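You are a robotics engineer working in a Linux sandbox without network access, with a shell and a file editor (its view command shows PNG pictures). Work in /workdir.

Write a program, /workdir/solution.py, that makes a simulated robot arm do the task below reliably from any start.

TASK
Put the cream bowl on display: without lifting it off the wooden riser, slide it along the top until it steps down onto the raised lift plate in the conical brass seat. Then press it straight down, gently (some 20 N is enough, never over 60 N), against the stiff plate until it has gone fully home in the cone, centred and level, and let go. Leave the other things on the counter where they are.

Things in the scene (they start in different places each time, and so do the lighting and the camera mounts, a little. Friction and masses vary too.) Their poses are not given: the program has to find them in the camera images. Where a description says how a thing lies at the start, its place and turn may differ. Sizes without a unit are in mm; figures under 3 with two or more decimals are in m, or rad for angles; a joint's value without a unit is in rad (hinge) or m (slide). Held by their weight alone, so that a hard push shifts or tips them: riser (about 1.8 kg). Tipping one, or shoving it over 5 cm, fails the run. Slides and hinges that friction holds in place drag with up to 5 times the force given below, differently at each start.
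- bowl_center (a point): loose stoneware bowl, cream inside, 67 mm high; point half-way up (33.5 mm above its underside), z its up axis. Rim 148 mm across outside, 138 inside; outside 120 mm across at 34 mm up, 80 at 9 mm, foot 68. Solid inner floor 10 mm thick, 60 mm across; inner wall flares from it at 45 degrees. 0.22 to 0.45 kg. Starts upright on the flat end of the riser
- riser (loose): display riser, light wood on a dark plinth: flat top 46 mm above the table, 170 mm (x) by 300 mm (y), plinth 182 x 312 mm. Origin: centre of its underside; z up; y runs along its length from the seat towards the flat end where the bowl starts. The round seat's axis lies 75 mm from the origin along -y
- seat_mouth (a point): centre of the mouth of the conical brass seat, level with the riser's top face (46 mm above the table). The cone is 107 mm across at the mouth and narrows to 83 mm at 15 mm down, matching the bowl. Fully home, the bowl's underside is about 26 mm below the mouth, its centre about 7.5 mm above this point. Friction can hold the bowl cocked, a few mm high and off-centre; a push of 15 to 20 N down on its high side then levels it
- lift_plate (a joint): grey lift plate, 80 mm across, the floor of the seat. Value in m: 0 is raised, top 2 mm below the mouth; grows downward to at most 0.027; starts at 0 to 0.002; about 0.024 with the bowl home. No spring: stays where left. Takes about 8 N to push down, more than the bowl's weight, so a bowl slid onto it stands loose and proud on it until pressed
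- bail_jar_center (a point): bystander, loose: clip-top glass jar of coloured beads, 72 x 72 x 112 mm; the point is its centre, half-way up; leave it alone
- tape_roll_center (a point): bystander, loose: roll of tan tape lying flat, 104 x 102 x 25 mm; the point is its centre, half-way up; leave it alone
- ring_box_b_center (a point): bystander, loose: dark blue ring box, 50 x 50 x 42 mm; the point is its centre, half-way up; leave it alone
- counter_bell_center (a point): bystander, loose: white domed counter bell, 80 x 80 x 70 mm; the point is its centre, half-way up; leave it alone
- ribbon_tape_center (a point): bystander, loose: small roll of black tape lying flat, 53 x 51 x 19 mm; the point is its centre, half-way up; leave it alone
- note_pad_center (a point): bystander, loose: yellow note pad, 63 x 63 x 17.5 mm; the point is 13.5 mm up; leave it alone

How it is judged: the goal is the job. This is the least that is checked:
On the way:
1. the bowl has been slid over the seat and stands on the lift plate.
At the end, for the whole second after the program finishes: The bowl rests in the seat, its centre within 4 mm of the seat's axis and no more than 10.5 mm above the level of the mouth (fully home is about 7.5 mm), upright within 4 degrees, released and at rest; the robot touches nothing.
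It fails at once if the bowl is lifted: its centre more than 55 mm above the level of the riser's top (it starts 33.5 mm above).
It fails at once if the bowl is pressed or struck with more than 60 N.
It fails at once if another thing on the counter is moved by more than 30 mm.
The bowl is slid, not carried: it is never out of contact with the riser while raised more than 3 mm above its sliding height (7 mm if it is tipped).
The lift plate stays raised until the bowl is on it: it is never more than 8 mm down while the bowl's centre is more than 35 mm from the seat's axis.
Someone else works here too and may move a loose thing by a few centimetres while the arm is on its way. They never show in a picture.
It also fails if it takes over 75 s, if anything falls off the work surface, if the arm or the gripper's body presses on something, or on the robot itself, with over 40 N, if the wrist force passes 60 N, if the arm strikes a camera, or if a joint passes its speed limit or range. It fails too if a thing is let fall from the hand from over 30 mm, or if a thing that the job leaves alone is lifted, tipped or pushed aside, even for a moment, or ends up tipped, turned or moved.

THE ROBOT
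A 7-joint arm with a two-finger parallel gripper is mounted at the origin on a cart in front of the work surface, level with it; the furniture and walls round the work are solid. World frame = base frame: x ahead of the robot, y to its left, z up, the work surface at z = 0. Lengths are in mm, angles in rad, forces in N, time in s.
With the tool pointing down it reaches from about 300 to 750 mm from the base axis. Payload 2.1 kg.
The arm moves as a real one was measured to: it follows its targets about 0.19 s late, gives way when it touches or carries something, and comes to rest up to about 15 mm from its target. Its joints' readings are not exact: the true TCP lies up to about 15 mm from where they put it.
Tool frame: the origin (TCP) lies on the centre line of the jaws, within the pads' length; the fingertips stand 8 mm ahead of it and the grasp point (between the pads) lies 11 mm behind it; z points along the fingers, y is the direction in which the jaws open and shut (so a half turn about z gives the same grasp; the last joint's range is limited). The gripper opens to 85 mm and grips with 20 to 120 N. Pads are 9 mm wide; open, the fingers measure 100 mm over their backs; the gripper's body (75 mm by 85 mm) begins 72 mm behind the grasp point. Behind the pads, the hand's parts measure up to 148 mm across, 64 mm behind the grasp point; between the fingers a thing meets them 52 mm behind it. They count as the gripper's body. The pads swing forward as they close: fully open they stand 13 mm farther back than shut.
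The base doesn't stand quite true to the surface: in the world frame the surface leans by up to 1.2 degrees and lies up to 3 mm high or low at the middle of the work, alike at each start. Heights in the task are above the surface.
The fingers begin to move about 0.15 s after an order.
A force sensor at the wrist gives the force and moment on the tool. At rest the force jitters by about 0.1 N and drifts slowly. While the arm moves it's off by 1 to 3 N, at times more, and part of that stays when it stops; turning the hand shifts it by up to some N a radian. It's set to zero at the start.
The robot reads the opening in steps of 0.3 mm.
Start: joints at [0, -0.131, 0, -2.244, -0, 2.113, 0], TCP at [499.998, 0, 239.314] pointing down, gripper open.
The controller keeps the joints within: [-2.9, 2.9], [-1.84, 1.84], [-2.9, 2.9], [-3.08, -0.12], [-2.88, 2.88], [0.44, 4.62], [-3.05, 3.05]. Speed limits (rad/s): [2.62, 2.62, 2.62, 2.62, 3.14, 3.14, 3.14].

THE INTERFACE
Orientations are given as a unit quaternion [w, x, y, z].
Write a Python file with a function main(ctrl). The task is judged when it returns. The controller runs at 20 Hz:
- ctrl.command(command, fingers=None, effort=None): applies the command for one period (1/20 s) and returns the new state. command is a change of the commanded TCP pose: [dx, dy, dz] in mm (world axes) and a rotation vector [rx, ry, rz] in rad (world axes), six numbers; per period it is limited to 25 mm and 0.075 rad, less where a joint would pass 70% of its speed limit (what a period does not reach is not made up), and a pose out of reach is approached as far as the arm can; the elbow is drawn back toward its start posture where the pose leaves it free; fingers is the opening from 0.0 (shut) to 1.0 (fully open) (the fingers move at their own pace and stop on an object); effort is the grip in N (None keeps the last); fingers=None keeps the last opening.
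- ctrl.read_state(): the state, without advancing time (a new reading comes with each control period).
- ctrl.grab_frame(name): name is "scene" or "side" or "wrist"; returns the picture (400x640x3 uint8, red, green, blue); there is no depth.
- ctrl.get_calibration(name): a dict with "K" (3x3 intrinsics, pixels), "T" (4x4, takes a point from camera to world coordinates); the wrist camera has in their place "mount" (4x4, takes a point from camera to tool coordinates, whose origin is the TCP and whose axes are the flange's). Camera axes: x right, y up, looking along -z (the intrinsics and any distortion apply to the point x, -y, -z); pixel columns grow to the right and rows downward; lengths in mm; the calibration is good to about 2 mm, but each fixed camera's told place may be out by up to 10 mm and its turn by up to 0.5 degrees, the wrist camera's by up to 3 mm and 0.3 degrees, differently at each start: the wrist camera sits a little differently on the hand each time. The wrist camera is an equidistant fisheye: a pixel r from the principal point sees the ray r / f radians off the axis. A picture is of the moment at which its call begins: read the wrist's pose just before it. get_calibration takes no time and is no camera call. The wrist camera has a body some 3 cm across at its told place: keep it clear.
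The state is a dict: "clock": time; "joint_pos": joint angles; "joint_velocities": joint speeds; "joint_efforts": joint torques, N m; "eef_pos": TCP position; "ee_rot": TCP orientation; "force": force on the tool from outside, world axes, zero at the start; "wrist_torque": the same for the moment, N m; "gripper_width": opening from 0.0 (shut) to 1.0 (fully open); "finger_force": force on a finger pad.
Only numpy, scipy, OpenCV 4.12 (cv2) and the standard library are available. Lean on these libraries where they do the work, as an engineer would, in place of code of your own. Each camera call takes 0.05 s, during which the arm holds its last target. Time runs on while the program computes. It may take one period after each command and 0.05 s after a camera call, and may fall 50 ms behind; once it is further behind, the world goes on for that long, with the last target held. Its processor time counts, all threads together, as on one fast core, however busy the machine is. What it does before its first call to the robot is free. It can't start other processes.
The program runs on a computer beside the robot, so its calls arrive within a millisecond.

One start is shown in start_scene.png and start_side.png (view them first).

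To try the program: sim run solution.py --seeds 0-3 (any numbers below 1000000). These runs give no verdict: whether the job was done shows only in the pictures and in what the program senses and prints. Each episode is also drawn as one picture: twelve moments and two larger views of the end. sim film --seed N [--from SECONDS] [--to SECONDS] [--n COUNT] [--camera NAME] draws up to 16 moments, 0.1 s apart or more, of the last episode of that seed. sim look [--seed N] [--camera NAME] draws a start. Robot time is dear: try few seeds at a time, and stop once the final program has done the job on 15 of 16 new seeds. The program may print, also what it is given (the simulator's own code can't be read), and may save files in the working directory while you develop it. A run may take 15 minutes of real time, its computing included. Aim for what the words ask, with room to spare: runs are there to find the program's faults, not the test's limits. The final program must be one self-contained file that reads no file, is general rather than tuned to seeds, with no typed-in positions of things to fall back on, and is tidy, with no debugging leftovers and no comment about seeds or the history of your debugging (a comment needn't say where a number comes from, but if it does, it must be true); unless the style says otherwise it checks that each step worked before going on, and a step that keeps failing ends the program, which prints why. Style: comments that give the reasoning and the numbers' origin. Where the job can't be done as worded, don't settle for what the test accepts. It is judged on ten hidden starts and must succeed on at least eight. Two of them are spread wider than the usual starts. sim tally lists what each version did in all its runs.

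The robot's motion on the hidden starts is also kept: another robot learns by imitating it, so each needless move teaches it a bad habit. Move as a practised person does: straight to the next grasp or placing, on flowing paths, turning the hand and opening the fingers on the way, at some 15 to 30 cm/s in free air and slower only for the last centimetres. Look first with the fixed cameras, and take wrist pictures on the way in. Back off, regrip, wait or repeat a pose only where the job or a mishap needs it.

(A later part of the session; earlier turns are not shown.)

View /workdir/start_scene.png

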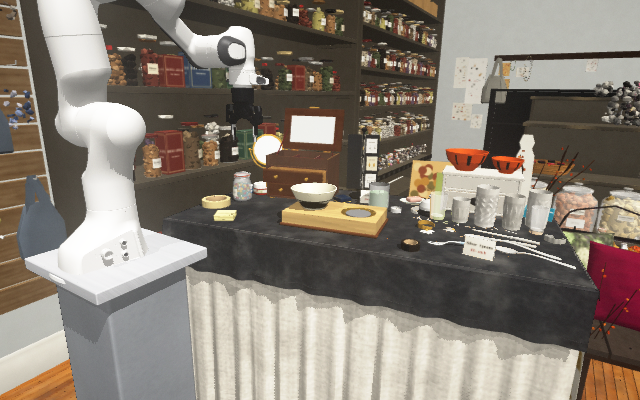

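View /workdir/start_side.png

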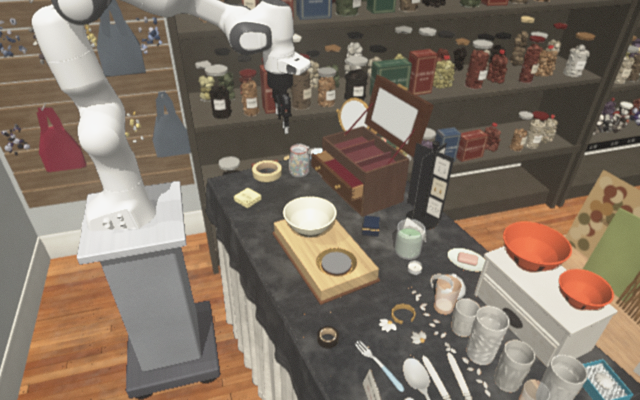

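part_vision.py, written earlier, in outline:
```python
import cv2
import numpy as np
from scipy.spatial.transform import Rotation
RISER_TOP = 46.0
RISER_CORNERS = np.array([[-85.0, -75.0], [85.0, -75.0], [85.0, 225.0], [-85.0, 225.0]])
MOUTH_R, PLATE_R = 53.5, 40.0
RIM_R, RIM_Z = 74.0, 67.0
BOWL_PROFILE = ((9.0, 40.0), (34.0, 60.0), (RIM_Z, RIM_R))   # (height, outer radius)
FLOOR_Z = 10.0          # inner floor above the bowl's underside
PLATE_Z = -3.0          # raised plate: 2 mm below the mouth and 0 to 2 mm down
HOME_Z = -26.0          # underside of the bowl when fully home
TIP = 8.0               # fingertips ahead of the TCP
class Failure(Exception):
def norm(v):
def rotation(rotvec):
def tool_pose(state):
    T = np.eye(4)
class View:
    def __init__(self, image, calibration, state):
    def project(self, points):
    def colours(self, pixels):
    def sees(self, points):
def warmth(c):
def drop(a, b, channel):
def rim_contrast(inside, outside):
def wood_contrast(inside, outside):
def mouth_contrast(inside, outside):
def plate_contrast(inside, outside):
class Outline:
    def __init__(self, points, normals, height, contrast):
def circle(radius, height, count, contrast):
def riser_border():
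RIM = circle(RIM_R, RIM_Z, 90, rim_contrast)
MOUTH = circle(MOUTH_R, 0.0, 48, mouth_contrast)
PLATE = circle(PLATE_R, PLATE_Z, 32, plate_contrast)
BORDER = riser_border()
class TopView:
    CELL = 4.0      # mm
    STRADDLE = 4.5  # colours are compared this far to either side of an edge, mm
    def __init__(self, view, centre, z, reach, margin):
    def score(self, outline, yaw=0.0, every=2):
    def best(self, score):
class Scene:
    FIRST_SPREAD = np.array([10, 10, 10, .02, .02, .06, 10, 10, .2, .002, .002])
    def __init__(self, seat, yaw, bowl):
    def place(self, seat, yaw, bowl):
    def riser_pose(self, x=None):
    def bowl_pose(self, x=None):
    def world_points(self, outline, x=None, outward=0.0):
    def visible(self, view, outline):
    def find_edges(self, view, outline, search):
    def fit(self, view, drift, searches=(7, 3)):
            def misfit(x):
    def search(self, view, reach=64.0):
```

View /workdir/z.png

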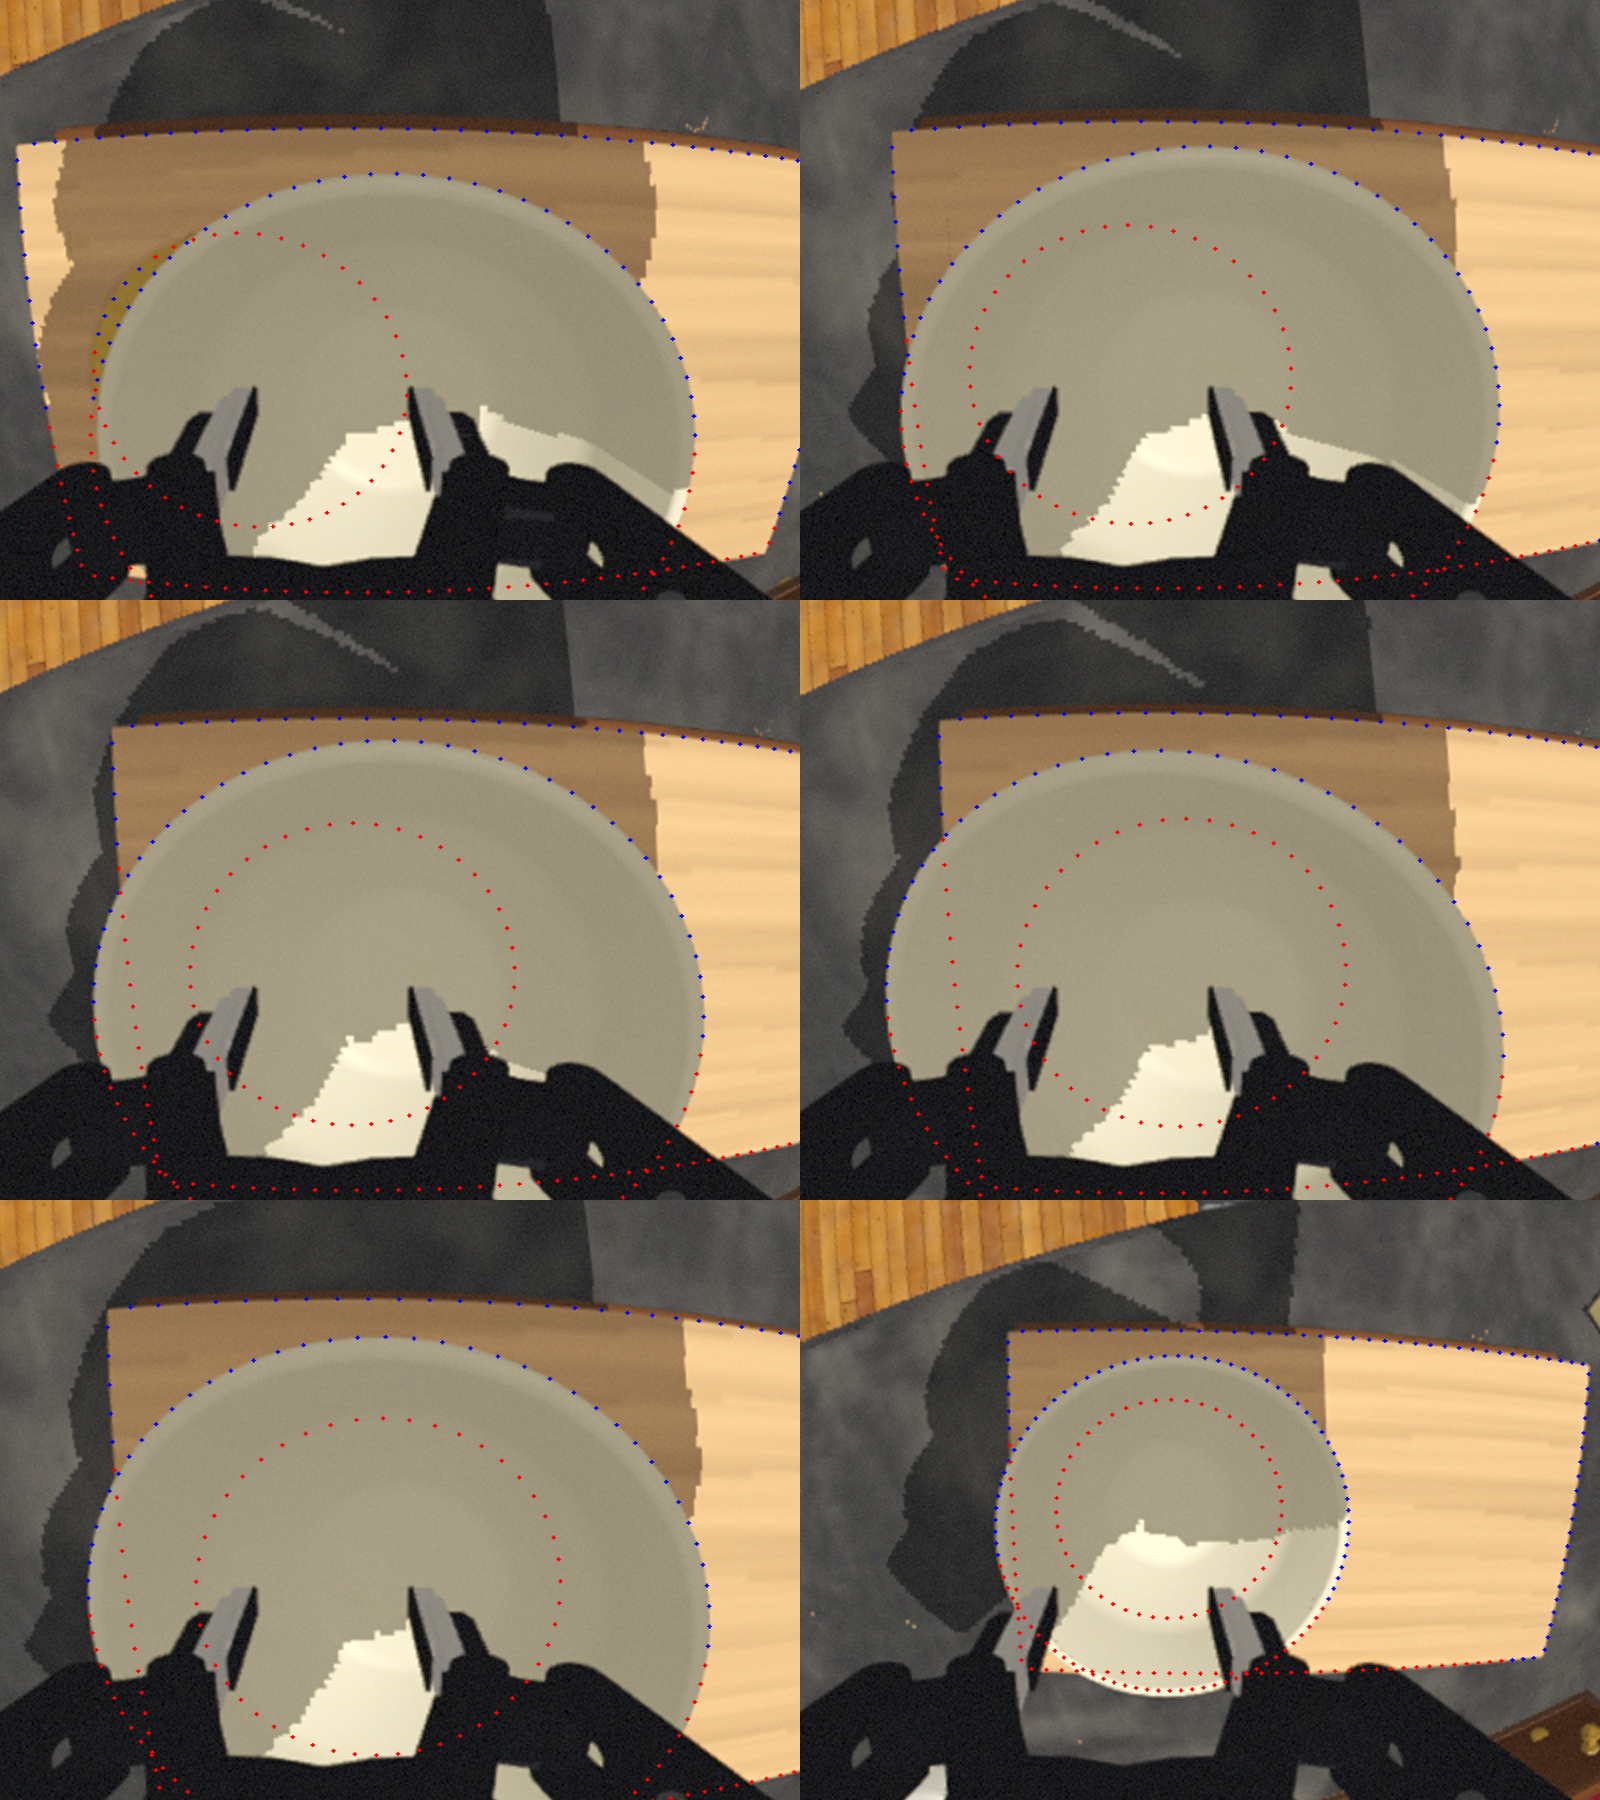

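```bash
cd /workdir; cat > t3.py <<'E'
from part_vision import *
import pickle,sys
np.set_printoptions(precision=1,suppress=True,linewidth=250)
DH=[(0,333,0),(0,0,-1),(0,316,1),(82.5,0,1),(-82.5,384,-1),(0,0,1),(88,0,1)]
def fk(q,L=0):
    T=np.eye(4);ax=[];og=[]
    for (a,d,s),t in zip(DH,q):
        A=np.eye(4);A[:3,:3]=rotation([s*np.pi/2,0,0]);A[0,3]=a
        B=np.eye(4);B[:3,:3]=rotation([0,0,t]);B[2,3]=d
        T=T@A@B;ax.append(T[:3,2]);og.append(T[:3,3])
    p=T[:3,3]+T[:3,2]*L;ax=np.array(ax)
    return p,T[:3,:3],np.vstack([np.cross(ax,p-np.array(og)).T,ax.T])
if __name__=='__main__':
  L=pickle.load(open(f'd/r{sys.argv[1]}.pkl','rb'))
  s0=L[0][3];p,R,_=fk(s0['joint_pos']);TL=(s0['eef_pos']-p)@R[:,2];print(p,R,TL,tool_pose(s0))
  q0=np.array([0,-0.131,0,-2.244,0,2.113,0]);qd=q0.copy();p,R,_=fk(q0,TL);print(p)
  ts=[0];Q=[q0.copy()];S=[]
  for l in L:
    if l[0]!='c':continue
    p=p+l[1][:3];R=rotation(l[1][3:])@R
    s=l[3]
    for k in range(3):
        a,b,J=fk(qd,TL);Ji=np.linalg.pinv(J)
        qd=qd+Ji@np.r_[p-a,Rotation.from_matrix(R@b.T).as_rotvec()]
    ts.append(s['clock']-.05);Q.append(qd.copy());S.append(s)
  Q=np.array(Q)
  for s in S[::2]:
    t=s['clock']
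    qq=np.array([np.interp(t-.19,ts,Q[:,j]) for j in range(7)])
    a,b,J=fk(s['joint_pos'],TL);n=np.linalg.svd(J)[2][-1]
    e=qq-s['joint_pos']; e=e-n*(n@e)
    if t<8.5 or t>11:print('%.2f'%t,e*1000,'qd',s['joint_velocities']*100,'tauF',J.T@np.r_[s['force']/1000,0,0,0])
E
python3 t3.py 225140
cat > t4.py <<'E'
# fit rim radius/height on frames in which the bowl stands flat
from part_vision import *
import part_vision as pv,pickle,sys
from scipy.optimize import least_squares
np.set_printoptions(precision=2,suppress=True,linewidth=250)
L=pickle.load(open(f'd/r{sys.argv[1]}.pkl','rb'))
F=[l for l in L if l[0]=='f']
sc=survey(View(F[0][2],F[0][4],F[0][3]));data=[]
for i,l in enumerate(F[1:11]):
    v=View(l[2],l[4],l[3])
    if i==0: sc.search(v)
    sc.fit(v,[1,1,.7,.002,.002,.002,0,0,0,0,0])
    data.append((v,sc.x.copy(),[sc.find_edges(v,o,2) for o in (RIM,MOUTH,BORDER)]))
def res(p):
    out=[]
    for i,(v,x,E) in enumerate(data):
        x=x.copy();x[:6]+=p[8+6*i:14+6*i]*[1,1,1,.01,.01,.01];x[6:9]=p[:3]
        for o,(f,e,n,_),g,b in zip((RIM,MOUTH,BORDER),E,p[3:6],(p[6],0,p[7])):
            out.append(np.sum((v.project(sc.world_points(o,x,g)[f])-e)*n,1)+b)
    return np.concatenate(out+[p[5:6]*10,p[6:8]*w])
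for w in (100,.1):
  r=least_squares(res,np.r_[sc.x[6:9],np.zeros(65)],loss='soft_l1',f_scale=.3)
  print(r.x[:8],np.median(np.abs(r.fun)));print(r.x[8:].reshape(-1,6)[:,:3]+np.array([d[1][:3] for d in data]))
E
python3 t4.py 225140
```

```text
[500.5   0.  527.8] [[ 1. -0. -0.]
 [-0. -1. -0.]
 [-0.  0. -1.]] 290.42600000000004 [[  1.   -0.   -0.  499.3]
 [ -0.   -1.   -0.    0. ]
 [ -0.    0.   -1.  237.4]
 [  0.    0.    0.    1. ]]
[500.   -0.  239.2]
0.10 [-0.  -3.  -0.   0.5  0.   0.7  0. ] qd [ 0. -0.  0. -0. -0. -0.  0.] tauF [-0. -0. -0.  0. -0. -0. -0.]
0.20 [-0.2 -3.  -0.1  0.3 -0.1  1.   0.4] qd [ 0.  -0.1 -0.1 -0.2 -0.   0.1  0.1] tauF [ 0.   0.1  0.  -0.1  0.  -0.   0. ]
0.35 [ -9.   -3.   -7.9 -11.3  -1.7  17.6   9.3] qd [-5.9  0.1 -4.6 -5.5  0.1 -0.1  3.1] tauF [ 1.  -0.4  1.   0.4  0.4  0.1  0. ]
0.50 [-13.   -0.7 -12.2 -15.5  -6.2  30.7   2. ] qd [-17.7   2.9 -18.1 -13.9  -0.   16.9   0. ] tauF [ 0.5 -0.3  0.5  0.3  0.2  0.1 -0. ]
0.60 [-15.4   2.2 -16.  -14.5 -10.9  35.3 -16.3] qd [-21.    6.2 -20.8 -11.9  -2.2  20.5 -14.5] tauF [ 0.3  0.   0.3 -0.3  0.1 -0.2 -0. ]
0.75 [-15.6   7.3 -17.1 -10.3 -13.6  37.4 -28.9] qd [-23.9  11.3 -21.9  -7.2  -1.9  20.2 -31. ] tauF [-0.8 -0.2 -0.7 -0.2 -0.3 -0.3  0. ]
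0.90 [ -8.6  11.4  -9.2  -7.  -13.5  34.2 -22.8] qd [-21.6  18.7 -18.3  -9.4  -1.1  33.9 -33.6] tauF [-0.8 -0.1 -0.8  0.1 -0.3  0.   0. ]
1.00 [ -5.2  20.   -5.6 -10.2 -13.5  45.5 -19.8] qd [-15.3  23.1 -10.5 -11.8   0.1  39.7 -24.5] tauF [-0.3 -0.1 -0.3  0.3 -0.1  0.2 -0. ]
1.15 [  0.4  28.4   0.5 -13.7 -12.7  55.5 -10.9] qd [ -4.   31.1   0.1 -16.   -0.1  44.5  -5.7] tauF [-0.4 -0.2 -0.4  0.5 -0.1  0.3 -0. ]
1.30 [  5.6  22.9   5.2 -10.9 -12.3  46.1   2.1] qd [  0.7  38.1   7.7 -20.4  -0.   57.8   0. ] tauF [-0.4  0.2 -0.4 -0.4 -0.1 -0.2 -0. ]
1.40 [  6.6  27.6   5.1  -8.4 -11.2  50.8   9.3] qd [  2.3  38.5   7.7 -15.    0.1  52.6   0.1] tauF [ 0.7  0.3  0.7 -0.2  0.2 -0.   0. ]
1.55 [  5.3  21.1   1.6  -2.  -10.   41.4  13.7] qd [ 0.9 33.1  4.8 -4.2  0.  32.3 -0. ] tauF [ 0.4  0.4  0.5 -0.4  0.1 -0.1  0. ]
1.70 [  6.3   1.9  -0.3  -2.1 -10.8  25.6  18.5] qd [-0.   9.   1.7  1.1 -1.3 11.5  5.1] tauF [-0.7 -8.3 -0.9  4.2 -0.2  0.1 -0. ]
1.80 [ 7.2  7.3  0.9 -2.2 -9.4 28.1 19.2] qd [-0.   1.1  2.2 -0.4  0.1  3.4  0.5] tauF [ 0.  -0.2  0.   0.3  0.   0.2 -0. ]
1.95 [ 6.7  4.5  0.4 -1.6 -8.4 25.4 20.5] qd [-0.   1.1  3.   0.1 -0.1  1.   2.6] tauF [ 0.1 -0.1  0.1  0.3  0.   0.2 -0. ]
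2.10 [ 4.1  3.5 -0.8 -1.3 -6.1 24.3 16.3] qd [-0.1 -0.1 -0.3  0.   0.1  0.1  0.1] tauF [ 0.1  0.   0.1  0.1  0.   0.1 -0. ]
2.20 [ 0.1  1.5 -2.7 -2.1 -3.2 23.1  9.1] qd [-1.2 -0.1  0.  -0.1 -0.1  0.1 -0. ] tauF [ 0.1  0.1  0.1 -0.   0.  -0.  -0. ]
2.35 [-7.1 -1.6 -5.  -3.7  1.6 21.5 -8.8] qd [-5.9  0.1  0.   0.1  0.3  0.1  0. ] tauF [ 0.5 -0.1  0.6  0.1  0.1  0.1 -0. ]
2.50 [-12.3  -4.   -5.8  -4.9   5.2  20.3 -25.5] qd [-13.4  -0.   -0.1  -0.1  -0.    0.1 -10. ] tauF [ 0.8  0.   0.9 -0.1  0.1 -0.  -0. ]
2.60 [-15.9  -5.9  -6.7  -5.4   8.4  18.8 -34.8] qd [-16.7   0.1  -0.    0.   -0.    0.1 -16.6] tauF [ 0.7 -0.   0.7  0.   0.1  0.  -0. ]
2.75 [-19.5  -7.9  -6.9  -4.5  14.   16.  -43.8] qd [-18.5  -0.1  -2.8   0.    0.   -0.1 -21.9] tauF [ 1.1  0.3  1.2 -0.1  0.2  0.   0. ]
2.90 [-16.6  -7.9  -3.6  -1.8  18.2  13.1 -39.5] qd [-18.4   0.1  -4.8   0.    1.9   0.  -25.9] tauF [ 0.5 -0.4  0.5  0.6  0.1  0.3 -0. ]
3.00 [-17.1  -7.2  -2.9   1.4  20.8  10.4 -41.9] qd [-16.2  -0.   -4.    0.4   3.2  -0.  -23.9] tauF [ 0.  -0.1  0.   0.1  0.   0.  -0. ]
3.15 [-18.1  -5.1  -3.    6.3  22.1   5.5 -43.8] qd [-14.7  -0.   -3.3   2.2   3.7  -0.  -21.4] tauF [ 0.7  0.1  0.7  0.   0.1  0.1 -0. ]
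3.30 [-16.   -1.5  -2.2   9.7  21.    1.5 -39. ] qd [-15.2   0.   -2.7   3.2   4.7   0.  -22.2] tauF [ 0.6 -0.   0.6  0.1  0.1  0.1  0. ]
3.40 [-17.1   2.6  -2.5  13.9  21.9  -2.5 -41. ] qd [-14.    0.   -2.5   3.2   3.4   0.  -19.9] tauF [ 0.5 -0.2  0.5  0.1  0.1 -0.   0. ]
3.55 [-18.8  12.2  -3.1  23.2  23.3  -9.8 -43.7] qd [-14.1   0.3  -2.5   3.8   2.5  -0.1 -18.4] tauF [ 0.5  0.1  0.5  0.1  0.1  0.1 -0. ]
3.70 [-17.2  19.2  -1.7  29.7  23.3 -16.5 -40. ] qd [-15.6   5.8  -2.3   8.6   2.9  -0.  -19.8] tauF [ 0.5 -0.3  0.5  0.2  0.1  0.   0. ]
3.80 [-18.1  23.   -1.   35.1  24.8 -22.7 -41.5] qd [-14.9   8.8  -2.6  10.8   1.3  -0.8 -18.1] tauF [ 0.3 -0.4  0.3  0.4  0.1  0.2 -0. ]
3.95 [-18.9  28.6  -0.7  38.6  24.4 -26.1 -41.4] qd [-12.5   8.3  -0.8  13.9   1.6  -6.6 -14.2] tauF [ 0.9 -0.5  0.9  0.2  0.1  0.  -0. ]
4.10 [-17.2  29.6   0.9  34.7  23.7 -22.4 -37.1] qd [-10.1   8.6  -0.1  13.4   2.   -6.9 -11.4] tauF [ 0.9 -1.8  1.   1.2  0.2  0.2  0. ]
4.20 [-17.6  32.3   1.2  34.2  23.9 -21.2 -37.3] qd [-7.2  7.5 -0.1 11.   1.  -5.6 -8.1] tauF [ 1.1 -2.2  1.1  1.4  0.2  0.3  0. ]
4.35 [-18.2  34.8   1.9  34.6  24.8 -20.3 -37.3] qd [-5.4  7.9 -0.1  8.9  0.1 -3.8 -5.1] tauF [ 1.  -1.6  1.   0.9  0.2  0.1 -0. ]
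4.50 [-17.2  32.    3.3  33.   24.9 -19.5 -35.3] qd [-4.6  9.1  0.   8.  -0.  -2.7 -3.8] tauF [ 1.1 -1.3  1.2  0.7  0.2  0.  -0. ]
4.60 [-17.   31.    4.1  32.4  25.1 -19.6 -34.9] qd [-2.8  4.3 -0.1  8.   0.7 -5.9 -3.1] tauF [ 1.3 -3.2  1.3  1.7  0.2  0.1 -0. ]
4.75 [-16.9  31.8   5.1  30.5  26.4 -16.6 -35.3] qd [-2.4  2.7  0.   4.6  0.1 -3.2 -1.9] tauF [ 1.  -2.7  1.   1.4  0.2  0.1 -0. ]
4.90 [-16.4  31.5   5.7  28.6  26.6 -14.6 -34.8] qd [-3.7  1.6  2.7  2.7  0.1 -2.1 -0.9] tauF [ 1.2 -2.6  1.3  1.3  0.2  0.   0. ]
5.00 [-16.4  32.2   5.8  28.2  26.7 -13.6 -34.9] qd [-3.3  0.9  2.8  1.7 -0.1 -1.2 -0.5] tauF [ 1.2 -2.6  1.2  1.2  0.2  0.  -0. ]
5.15 [-16.3  33.7   5.8  28.   26.4 -11.8 -34.9] qd [-2.9  0.2  2.7  0.5  0.1 -0.8 -0.3] tauF [ 1.1 -2.6  1.2  1.1  0.2 -0.1 -0. ]
5.30 [-16.2  37.2   6.   27.7  26.5  -8.1 -34.9] qd [-3.4  0.2  3.1  0.2  0.1 -0.1 -0.2] tauF [ 1.1 -3.3  1.1  1.6  0.2  0.   0. ]
5.40 [-16.1  41.1   6.6  27.2  27.3  -3.6 -35.3] qd [-3.   1.1  2.7  0.4 -0.   0.1 -0.2] tauF [ 1.1 -3.3  1.1  1.5  0.2 -0.   0. ]
5.55 [-15.9  44.5   7.3  25.4  27.6   3.3 -35.4] qd [-2.7  3.3  2.5  1.4 -0.   0.1 -0.1] tauF [ 1.  -4.   1.   2.2  0.2  0.2  0. ]
5.70 [-15.6  44.2   7.6  22.4  26.9   9.5 -35. ] qd [-2.8  4.4  2.7  2.1  0.  -0.  -0. ] tauF [ 0.8 -3.9  0.8  2.4  0.1  0.3 -0. ]
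5.80 [-15.3  44.1   8.   19.9  26.7  14.7 -34.7] qd [-2.4  4.4  2.3  2.  -0.   0.1  0.1] tauF [ 0.9 -4.   0.9  2.6  0.2  0.5  0. ]
5.95 [-14.8  44.    8.6  15.4  26.2  24.2 -34.3] qd [-2.1  4.1  2.   1.8 -0.   0.1  0.1] tauF [ 0.9 -4.2  0.9  3.   0.2  0.6 -0. ]
6.10 [-14.5  43.1   8.7  12.8  25.2  28.4 -33.7] qd [-2.3  4.3  2.5 -0.   0.1  4.5 -0. ] tauF [ 1.  -4.1  1.   2.5  0.2  0.4 -0. ]
6.20 [-14.3  42.9   9.   11.   24.7  31.6 -33.3] qd [-1.9  4.3  2.1 -0.   0.   4.5  0. ] tauF [ 0.7 -4.   0.7  2.4  0.1  0.4 -0. ]
6.35 [-14.1  41.8   9.1   8.   23.5  36.5 -32.5] qd [-1.5  4.6  1.8 -0.  -0.   4.5 -0. ] tauF [ 0.6 -4.   0.6  2.2  0.1  0.3 -0. ]
6.50 [-13.7  39.7   9.    6.1  22.1  38.1 -31.5] qd [-1.8  4.7  2.2  0.   0.1  5.2  0.1] tauF [ 0.7 -4.2  0.7  2.   0.1  0.1  0. ]
6.60 [-13.9  42.1   9.2   4.2  22.4  43.4 -31.6] qd [-1.   0.1  0.8 -0.1  0.1  1.2  0. ] tauF [ 0.6 -5.   0.6  2.3  0.1  0.   0. ]
6.75 [-13.9  48.   10.1   1.8  23.4  53.4 -32.4] qd [-1.3 -0.   1.3 -0.5 -0.   1.1 -0. ] tauF [ 0.9 -6.   0.8  2.5  0.1 -0.1 -0. ]
6.90 [-14.   53.1  10.3   1.9  23.7  57.3 -32.5] qd [-1.2  0.1  1.9 -2.3 -0.   5.4 -0.1] tauF [ 0.9 -6.8  0.8  2.9  0.1 -0.1 -0. ]
7.00 [-14.4  57.1  10.2   2.6  23.8  59.  -32.6] qd [-0.7  0.1  1.7 -2.8  0.1  6.2  0. ] tauF [ 1.1 -6.6  1.1  2.8  0.2 -0.1 -0. ]
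7.15 [-15.2  62.4   9.4   4.5  23.2  59.6 -32.3] qd [-0.4  1.3  2.  -2.2 -0.   5.8  0. ] tauF [ 1.5 -6.8  1.6  3.1  0.2  0.  -0. ]
7.30 [-15.6  67.3   9.5   5.1  23.5  62.1 -32.5] qd [-1.1  0.   1.  -0.  -0.1  0.1  0. ] tauF [ 1.4 -8.7  1.4  3.7  0.2 -0.1 -0. ]
7.40 [-15.8  71.7   9.6   5.1  23.7  66.3 -32.9] qd [-1.  -0.1  0.9 -0.4 -0.   1.1 -0.1] tauF [ 1.5 -9.3  1.4  4.   0.2 -0.1  0. ]
7.55 [-16.   77.5   9.3   5.1  23.4  70.6 -32.8] qd [-0.7 -0.   0.6 -0.   0.   0.2  0. ] tauF [  1.6 -10.2   1.6   4.3   0.2  -0.1  -0. ]
7.70 [-16.   81.3   9.    5.4  22.8  73.3 -32.6] qd [-0.6 -0.   0.7 -0.3 -0.   0.4 -0. ] tauF [  1.8 -10.9   1.7   4.6   0.3  -0.1   0. ]
7.80 [-15.9  83.8   8.6   5.3  22.2  75.2 -32.2] qd [-0.6  0.   0.6 -0.2  0.   0.4 -0. ] tauF [  1.9 -11.2   1.9   4.7   0.3  -0.1  -0. ]
7.95 [-15.6  86.9   7.7   5.2  20.5  77.3 -31.2] qd [-0.4 -0.1  0.3 -0.  -0.   0.1 -0. ] tauF [  2.  -11.6   2.    4.9   0.3  -0.1  -0. ]
8.10 [-15.7  89.    7.2   5.3  20.5  78.5 -30.3] qd [-0.3  0.   0.5 -0.1 -1.4  0.2  0. ] tauF [  2.3 -12.1   2.3   5.2   0.3  -0.1   0. ]
8.20 [-15.7  90.4   6.7   5.2  20.1  79.3 -29.3] qd [-0.4 -0.   0.4 -0.2 -1.3  0.4 -0.1] tauF [  2.2 -12.2   2.2   5.2   0.3  -0.1  -0. ]
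8.35 [-15.9  92.    5.9   5.   19.9  80.1 -27.6] qd [-0.2  0.   0.3 -0.1 -1.1  0.1  0. ] tauF [  2.2 -12.6   2.2   5.4   0.3  -0.1   0. ]
11.15 [-23.4 101.9  -3.5   2.8  15.9  74.3 -28.9] qd [-0.6  0.1  0.5 -0.  -0.3 -0.   0.2] tauF [  4.7 -13.9   5.1   6.7   0.7   0.4  -0. ]
11.30 [-21.9  90.5  -6.4   1.4  10.5  63.2 -25.4] qd [-0.6 -0.6  0.5 -0.7 -0.1  0.3 -0. ] tauF [  4.7 -11.    5.    5.2   0.7   0.3   0. ]
11.40 [-17.6  59.1 -13.4  -1.2  -3.9  33.7 -16.1] qd [-0.5 -1.7  0.5 -1.2  0.1 -0.2 -0. ] tauF [ 4.5 -7.1  5.   3.2  0.7  0.   0. ]
11.55 [ -7.8  -4.7 -24.6  -1.9 -29.6 -26.8   3.6] qd [-7.1 -5.5 -0.1 -0.1 -6.4 -9.1  0. ] tauF [ 2.6 -2.1  2.8  1.4  0.4  0.3  0. ]
11.70 [  1.7 -38.6 -20.4  -0.9 -36.8 -47.5  15.8] qd [-11.5 -25.    0.    7.   -7.7 -39.9  -0. ] tauF [-0.4  0.4 -0.5 -0.2 -0.1 -0.  -0. ]
11.80 [  6.6 -50.9 -14.6   0.4 -38.8 -56.4  21.3] qd [ -6.3 -33.9  -0.    9.4  -3.2 -45.9  -0.1] tauF [-0.4  0.4 -0.4 -0.3 -0.1 -0.1 -0. ]
11.95 [  7.9 -52.1  -6.7   1.5 -36.8 -55.8  23.1] qd [  0.  -40.5   0.3  10.8  -0.  -45.7  -0.1] tauF [ 0.3 -0.3  0.3  1.   0.1  0.6  0. ]
12.10 [  5.6 -30.9  -1.4   2.1 -27.9 -38.3  17.6] qd [  0.  -33.8   2.3   8.4   0.  -35.8  -0. ] tauF [ 0.1 -0.2  0.1  0.3  0.   0.1 -0. ]
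12.20 [  4.6 -16.2   0.4   4.1 -21.9 -29.6  14.2] qd [  0.  -22.    2.6   2.6   0.  -20.5   0. ] tauF [-0.2 -1.1 -0.2  1.1 -0.1  0.4  0. ]
12.35 [  4.1  -3.9   1.5   9.1 -16.4 -24.5  12.4] qd [-0.  -4.9  2.9 -0.  -0.1 -4.7  0. ] tauF [ 0.4 -0.3  0.4  0.3  0.1  0.1  0. ]
12.50 [  3.7  -3.3   1.2  12.7 -15.5 -26.   14. ] qd [-0.   0.2  2.8  0.1 -0.  -1.4  0. ] tauF [ 0.2 -0.   0.2  0.1  0.1  0.  -0. ]
12.60 [  4.1  -2.7   1.5  15.2 -14.8 -27.5  15.9] qd [ 0.  -0.1  2.3  0.1  0.1 -0.9 -0. ] tauF [ 0.3 -0.1  0.3  0.2  0.1  0.1  0. ]
12.75 [  4.8  -1.4   2.1  17.3 -13.4 -28.1  19.9] qd [ 0.3  0.   2.1  0.9 -0.1 -0.9 -0. ] tauF [-0.1 -0.1 -0.1  0.1 -0.   0.   0. ]
12.90 [  4.5   0.    1.8  17.8 -12.4 -27.6  21. ] qd [ 0.7  0.   1.9  1.2  0.  -0.9  2.4] tauF [ 0.1  0.   0.1  0.   0.   0.  -0. ]
13.00 [  4.4   1.7   1.8  19.  -11.3 -27.4  21.2] qd [ 0.7 -0.1  1.5  1.  -0.  -0.8  2.3] tauF [-0.  -0.1 -0.   0.2 -0.   0.1  0. ]
[ 10.59 161.03   1.11  -0.87   0.69   0.02  -0.     0.  ] 0.1444580178521181
[[ 459.91 -278.57   54.44]
 [ 459.75 -278.42   54.67]
 [ 459.55 -278.93   53.28]
 [ 459.24 -279.08   52.05]
 [ 459.   -278.62   51.22]
 [ 459.35 -277.85   50.77]
 [ 459.94 -276.73   50.61]
 [ 460.47 -275.89   50.55]
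 [ 460.45 -275.83   50.37]
 [ 460.57 -275.75   50.35]]
[ 11.21 161.75  -0.93   0.26   0.99  -0.08  -0.18   0.49] 0.1340237849286559
[[ 460.06 -280.37   52.28]
 [ 459.91 -280.18   52.51]
 [ 459.73 -280.37   51.33]
 [ 459.43 -280.     50.48]
 [ 459.21 -279.23   49.9 ]
 [ 459.56 -278.34   49.76]
 [ 460.13 -277.21   49.87]
 [ 460.65 -276.4    50.01]
 [ 460.62 -276.34   49.86]
 [ 460.74 -276.29   49.87]]
```

```bash
cd /workdir; cat > t5.py <<'E'
from t3 import *
TL=290.4
def load(tag):
  L=pickle.load(open(f'd/r{tag}.pkl','rb'))
  q0=np.array([0,-0.131,0,-2.244,0,2.113,0]);p,R,_=fk(q0,TL)
  ts=[0];P=[np.r_[p,0,0,0]];S=[];R0=R
  for l in L:
    if l[0]!='c':continue
    p=p+l[1][:3];R=rotation(l[1][3:])@R
    ts.append(l[3]['clock']-.025);P.append(np.r_[p,Rotation.from_matrix(R@R0.T).as_rotvec()]);S.append(l[3])
  return np.array(ts),np.array(P),S,R0
if __name__=='__main__':
  ts,P,S,R0=load(sys.argv[1])
  for s in S[::3]:
    t=s['clock'];x=np.array([np.interp(t-.19,ts,P[:,j]) for j in range(6)])
    a,b,J=fk(s['joint_pos'],TL)
    e=np.linalg.pinv(J)@np.r_[x[:3]-a,Rotation.from_matrix(rotation(x[3:])@R0@b.T).as_rotvec()]
    Jf=fk(s['joint_pos'],107)[2]*np.r_[[.001]*3,1,1,1][:,None]
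    K=np.diag([40,30,50,25,35,25,10])+Jf.T@np.diag([750]*3+[15]*3)@Jf
    if t<8.5 or t>11:print('%.2f'%t,K@e+J.T@np.r_[s['force']/1000,0,0,0],'qd',s['joint_velocities']*100,s['joint_efforts'])
E
python3 t5.py 225140
```

```text
0.10 [-0.  -0.8 -0.   0.7 -0.   0.2  0. ] qd [ 0. -0.  0. -0. -0. -0.  0.] [ -0.5 -27.   -0.7  23.6   0.7   2.5   0. ]
0.30 [-0.2 -0.9 -0.2  0.6  0.1  0.3  0.1] qd [-4.   0.1 -2.6 -4.1 -0.  -0.1  4.3] [ -2.3 -26.5  -2.6  22.9   0.6   2.9   0.3]
0.50 [-2.7  0.1 -2.8 -0.5 -0.1  0.7  0.3] qd [-17.7   2.9 -18.1 -13.9  -0.   16.9   0. ] [ -2.5 -26.2  -2.7  23.   -0.    3.3  -0.2]
0.70 [-3.   0.3 -3.1 -0.6 -0.8  0.7 -0.2] qd [-25.1  10.3 -24.6  -9.7  -3.6  24.  -29.2] [ -1.1 -26.8  -1.2  23.1  -0.1   3.3  -0.4]
0.90 [-2.4  0.5 -2.4 -0.  -1.1  0.8 -0.3] qd [-21.6  18.7 -18.3  -9.4  -1.1  33.9 -33.6] [  0.2 -26.5   0.2  22.   -0.1   3.2  -0.3]
1.10 [-0.8  2.2 -0.8 -0.9 -1.   0.9 -0.4] qd [ -9.1  30.5  -2.2 -17.6  -0.1  49.8 -12.8] [  0.8 -27.6   0.6  21.5  -0.1   3.2  -0.3]
1.30 [ 1.3  2.4  1.3 -1.7 -0.8  0.5 -0.3] qd [  0.7  38.1   7.7 -20.4  -0.   57.8   0. ] [  0.8 -29.5   0.7  21.   -0.1   3.2  -0. ]
1.50 [ 2.2  2.   2.1 -0.7 -0.4  0.9  0.1] qd [ 1.2 37.8  6.6 -8.7 -0.1 43.1 -0. ] [ -0.3 -32.5  -0.4  20.8   0.1   3.4   0.3]
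1.70 [ 0.4 -9.4 -0.1  5.4 -0.6  1.3  0.2] qd [-0.   9.   1.7  1.1 -1.3 11.5  5.1] [  0.1 -33.1   0.1  19.5   0.1   3.2   0.3]
1.90 [ 1.6  0.2  1.3  0.6 -0.3  1.1  0.3] qd [ 0.   1.4  3.3  0.  -0.   1.5  3. ] [ -0.1 -31.9   0.1  19.2   0.1   3.4   0.3]
2.10 [ 1.  -0.2  0.8  0.8 -0.2  1.1  0.3] qd [-0.1 -0.1 -0.3  0.   0.1  0.1  0.1] [ -1.  -32.1  -0.4  19.3   0.3   3.4   0.3]
2.30 [-0.6 -0.8 -0.6  0.9  0.1  1.   0.1] qd [-6.4  0.1 -0.1  0.  -0.1  0.  -0. ] [ -2.  -32.4  -1.3  19.3   0.4   3.3  -0. ]
2.50 [-1.9 -1.1 -1.7  0.8  0.3  1.  -0.2] qd [-13.4  -0.   -0.1  -0.1  -0.    0.1 -10. ] [ -2.8 -32.7  -2.4  19.4   0.6   3.3  -0.3]
2.70 [-2.4 -1.4 -2.1  0.9  0.6  0.9 -0.3] qd [-20.2  -0.   -1.9   0.   -0.1   0.  -23. ] [ -2.3 -33.   -2.7  19.6   1.    3.3  -0.3]
2.90 [-2.6 -2.6 -2.2  2.3  0.8  1.3 -0.4] qd [-18.4   0.1  -4.8   0.    1.9   0.  -25.9] [ -1.8 -33.3  -2.2  20.1   1.3   3.3  -0.3]
3.10 [-1.7 -2.8 -1.2  2.7  1.   1.2 -0.4] qd [-16.4  -0.   -3.6   1.7   5.3   0.1 -24.9] [ -1.7 -33.2  -2.2  20.4   1.3   3.1  -0.3]
3.30 [-2.4 -2.2 -1.9  2.7  0.9  0.9 -0.4] qd [-15.2   0.   -2.7   3.2   4.7   0.  -22.2] [ -1.9 -32.8  -2.4  20.4   1.3   2.9  -0.3]
3.50 [-2.2 -1.1 -1.7  2.5  1.   0.6 -0.4] qd [-15.4   0.1  -2.5   3.9   3.7  -0.  -20.7] [ -2.  -32.   -2.5  20.5   1.3   2.5  -0.3]
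3.70 [-2.8 -0.4 -2.3  2.8  0.9  0.2 -0.4] qd [-15.6   5.8  -2.3   8.6   2.9  -0.  -19.8] [ -1.9 -31.7  -2.5  20.6   1.3   2.2  -0.3]
3.90 [-2.4 -0.3 -1.8  3.1  1.  -0.  -0.4] qd [-14.5   8.2  -0.3  14.8   3.2  -7.1 -17.1] [ -1.8 -31.9  -2.5  20.2   1.3   2.   -0.3]
4.10 [-2.4 -0.1 -1.7  2.9  0.9 -0.1 -0.4] qd [-10.1   8.6  -0.1  13.4   2.   -6.9 -11.4] [ -2.  -31.9  -2.5  19.8   1.3   1.9  -0.3]
4.30 [-2.4  0.7 -1.6  2.1  1.  -0.3 -0.4] qd [-6.3  8.1 -0.  10.4  0.2 -5.2 -6.2] [ -2.4 -32.1  -2.4  19.8   1.3   1.9  -0.3]
4.50 [-2.2  1.3 -1.3  1.7  1.  -0.4 -0.4] qd [-4.6  9.1  0.   8.  -0.  -2.7 -3.8] [ -2.3 -33.1  -2.   20.2   1.3   2.   -0.3]
4.70 [-2.1  0.7 -1.2  1.8  1.  -0.4 -0.4] qd [-2.8  4.   0.1  5.6  0.1 -3.3 -2.2] [ -2.5 -33.   -1.6  19.9   1.2   2.   -0.3]
4.90 [-1.6  0.6 -0.6  1.6  1.1 -0.4 -0.4] qd [-3.7  1.6  2.7  2.7  0.1 -2.1 -0.9] [ -2.5 -32.8  -1.5  19.8   1.2   2.   -0.3]
5.10 [-1.7  1.  -0.8  1.3  1.  -0.5 -0.4] qd [-3.6  0.3  3.2  0.9  0.  -0.9 -0.3] [ -2.6 -32.7  -1.5  19.8   1.1   2.   -0.3]
5.30 [-1.7  0.9 -0.8  1.3  1.  -0.4 -0.4] qd [-3.4  0.2  3.1  0.2  0.1 -0.1 -0.2] [ -2.5 -31.9  -1.3  19.4   1.    2.1  -0.3]
5.50 [-1.8  2.  -0.9  0.8  0.9 -0.2 -0.4] qd [-3.2  2.8  3.   1.3  0.1  0.1 -0.1] [ -2.4 -31.6  -1.2  19.    1.    2.3  -0.3]
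5.70 [-1.6  2.1 -0.7  0.7  0.8  0.1 -0.4] qd [-2.8  4.4  2.7  2.1  0.  -0.  -0. ] [ -2.3 -31.8  -1.   18.7   0.9   2.5  -0.3]
5.90 [-1.6  2.1 -0.8  0.7  0.7  0.6 -0.4] qd [-2.7  4.4  2.4  2.   0.1  0.  -0. ] [ -2.2 -31.9  -0.9  18.4   0.8   2.8  -0.3]
6.10 [-1.1  2.4 -0.3  0.   0.6  0.6 -0.4] qd [-2.3  4.3  2.5 -0.   0.1  4.5 -0. ] [ -2.2 -32.   -0.9  18.1   0.7   2.9  -0.3]
6.30 [-1.5  2.6 -0.7 -0.5  0.5  0.6 -0.4] qd [-2.1  4.9  2.3 -0.   0.1  5.1 -0. ] [ -2.2 -32.3  -0.8  17.9   0.6   3.1  -0.3]
6.50 [-1.1  2.1 -0.5 -0.8  0.4  0.5 -0.4] qd [-1.8  4.7  2.2  0.   0.1  5.2  0.1] [ -2.1 -32.6  -0.8  17.7   0.5   3.2  -0.3]
6.70 [-1.   2.1 -0.4 -1.6  0.4  0.4 -0.4] qd [-1.7 -0.1  1.5 -0.7 -0.   1.8 -0. ] [ -2.2 -31.1  -0.7  16.8   0.4   3.4  -0.3]
6.90 [-0.9  2.7 -0.4 -2.3  0.3  0.3 -0.3] qd [-1.2  0.1  1.9 -2.3 -0.   5.4 -0.1] [ -2.3 -30.   -0.8  16.3   0.3   3.4  -0.2]
7.10 [-0.8  3.9 -0.2 -2.8  0.3  0.2 -0.3] qd [-0.8  0.8  2.1 -2.9  0.1  6.4 -0. ] [ -2.6 -29.3  -1.1  16.    0.2   3.3  -0.2]
7.30 [-1.1  3.5 -0.6 -3.1  0.2 -0.  -0.3] qd [-1.1  0.   1.  -0.  -0.1  0.1  0. ] [ -2.8 -28.2  -1.2  15.2   0.    3.3  -0.2]
7.50 [-1.1  3.9 -0.7 -3.7  0.2 -0.1 -0.3] qd [-0.9 -0.1  0.9 -0.3  0.   0.6  0. ] [ -2.9 -27.3  -1.3  14.8  -0.1   3.3  -0.1]
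7.70 [-1.1  4.4 -0.8 -4.3  0.1 -0.2 -0.3] qd [-0.6 -0.   0.7 -0.3 -0.   0.4 -0. ] [ -3.1 -26.6  -1.4  14.4  -0.3   3.3  -0.1]
7.90 [-1.1  4.8 -0.8 -4.7  0.  -0.4 -0.2] qd [-0.5  0.   0.4 -0.2  0.1  0.2  0.1] [ -3.2 -26.   -1.5  14.1  -0.4   3.3  -0.1]
8.10 [-1.   4.9 -0.8 -4.9 -0.  -0.4 -0.2] qd [-0.3  0.   0.5 -0.1 -1.4  0.2  0. ] [ -3.4 -25.6  -1.8  13.8  -0.5   3.3   0. ]
8.30 [-1.2  5.2 -1.1 -5.1  0.  -0.4 -0.1] qd [-0.3  0.1  0.5  0.  -1.5  0.1  0. ] [ -3.7 -25.3  -2.   13.6  -0.5   3.3   0.1]
11.10 [-3.1  6.7 -3.2 -6.5  0.2 -0.8  0.1] qd [-0.6 -0.1  0.7  0.  -0.3 -0.   0.2] [ -6.2 -23.5  -4.6  12.1  -0.8   2.6   0.3]
11.30 [-3.3  8.7 -3.5 -7.5  0.1 -1.1  0.1] qd [-0.6 -0.6  0.5 -0.7 -0.1  0.3 -0. ] [ -6.2 -26.7  -4.8  13.6  -0.8   2.3   0.3]
11.50 [-5.2  5.7 -5.7 -4.4 -0.3 -0.9  0.1] qd [-3.4 -4.3 -0.3 -0.1 -5.7 -6.3 -0. ] [ -5.6 -35.9  -4.4  18.4  -0.7   1.7   0.3]
11.70 [-4.3 -5.8 -5.1  2.8 -0.8 -0.2  0.1] qd [-11.5 -25.    0.    7.   -7.7 -39.9  -0. ] [ -1.3 -40.4  -1.1  22.   -0.3   2.2   0.1]
11.90 [-0.4 -8.3 -0.9  4.6 -0.9  0.3  0.1] qd [  0.3 -41.5   0.6  12.9  -0.2 -51.5   0. ] [ -0.3 -37.3   0.1  21.9  -0.3   2.    0. ]
12.10 [ 0.8 -5.7  0.5  3.1 -0.8 -0.2  0. ] qd [  0.  -33.8   2.3   8.4   0.  -35.8  -0. ] [ -0.  -32.9   0.4  21.5  -0.2   1.9   0.1]
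12.30 [ 0.9 -2.1  0.8  1.4 -0.7 -0.5  0.1] qd [  0.1 -10.2   3.2   0.1  -0.   -8.7   0.1] [ -0.1 -32.    0.2  22.5  -0.    1.9   0.1]
12.50 [ 1.1 -2.5  1.   2.3 -0.5 -0.3  0.1] qd [-0.   0.2  2.8  0.1 -0.  -1.4  0. ] [  0.  -33.4   0.2  23.6   0.1   1.9   0.2]
12.70 [ 1.  -2.8  0.8  3.  -0.5 -0.1  0.2] qd [-0.  -0.1  2.6  0.7 -0.1 -1.1 -0. ] [  0.2 -33.4   0.3  23.8   0.2   2.    0.3]
12.90 [ 1.3 -2.5  1.2  2.9 -0.4 -0.2  0.3] qd [ 0.7  0.   1.9  1.2  0.  -0.9  2.4] [  0.2 -33.2   0.3  23.7   0.2   2.    0.3]
```

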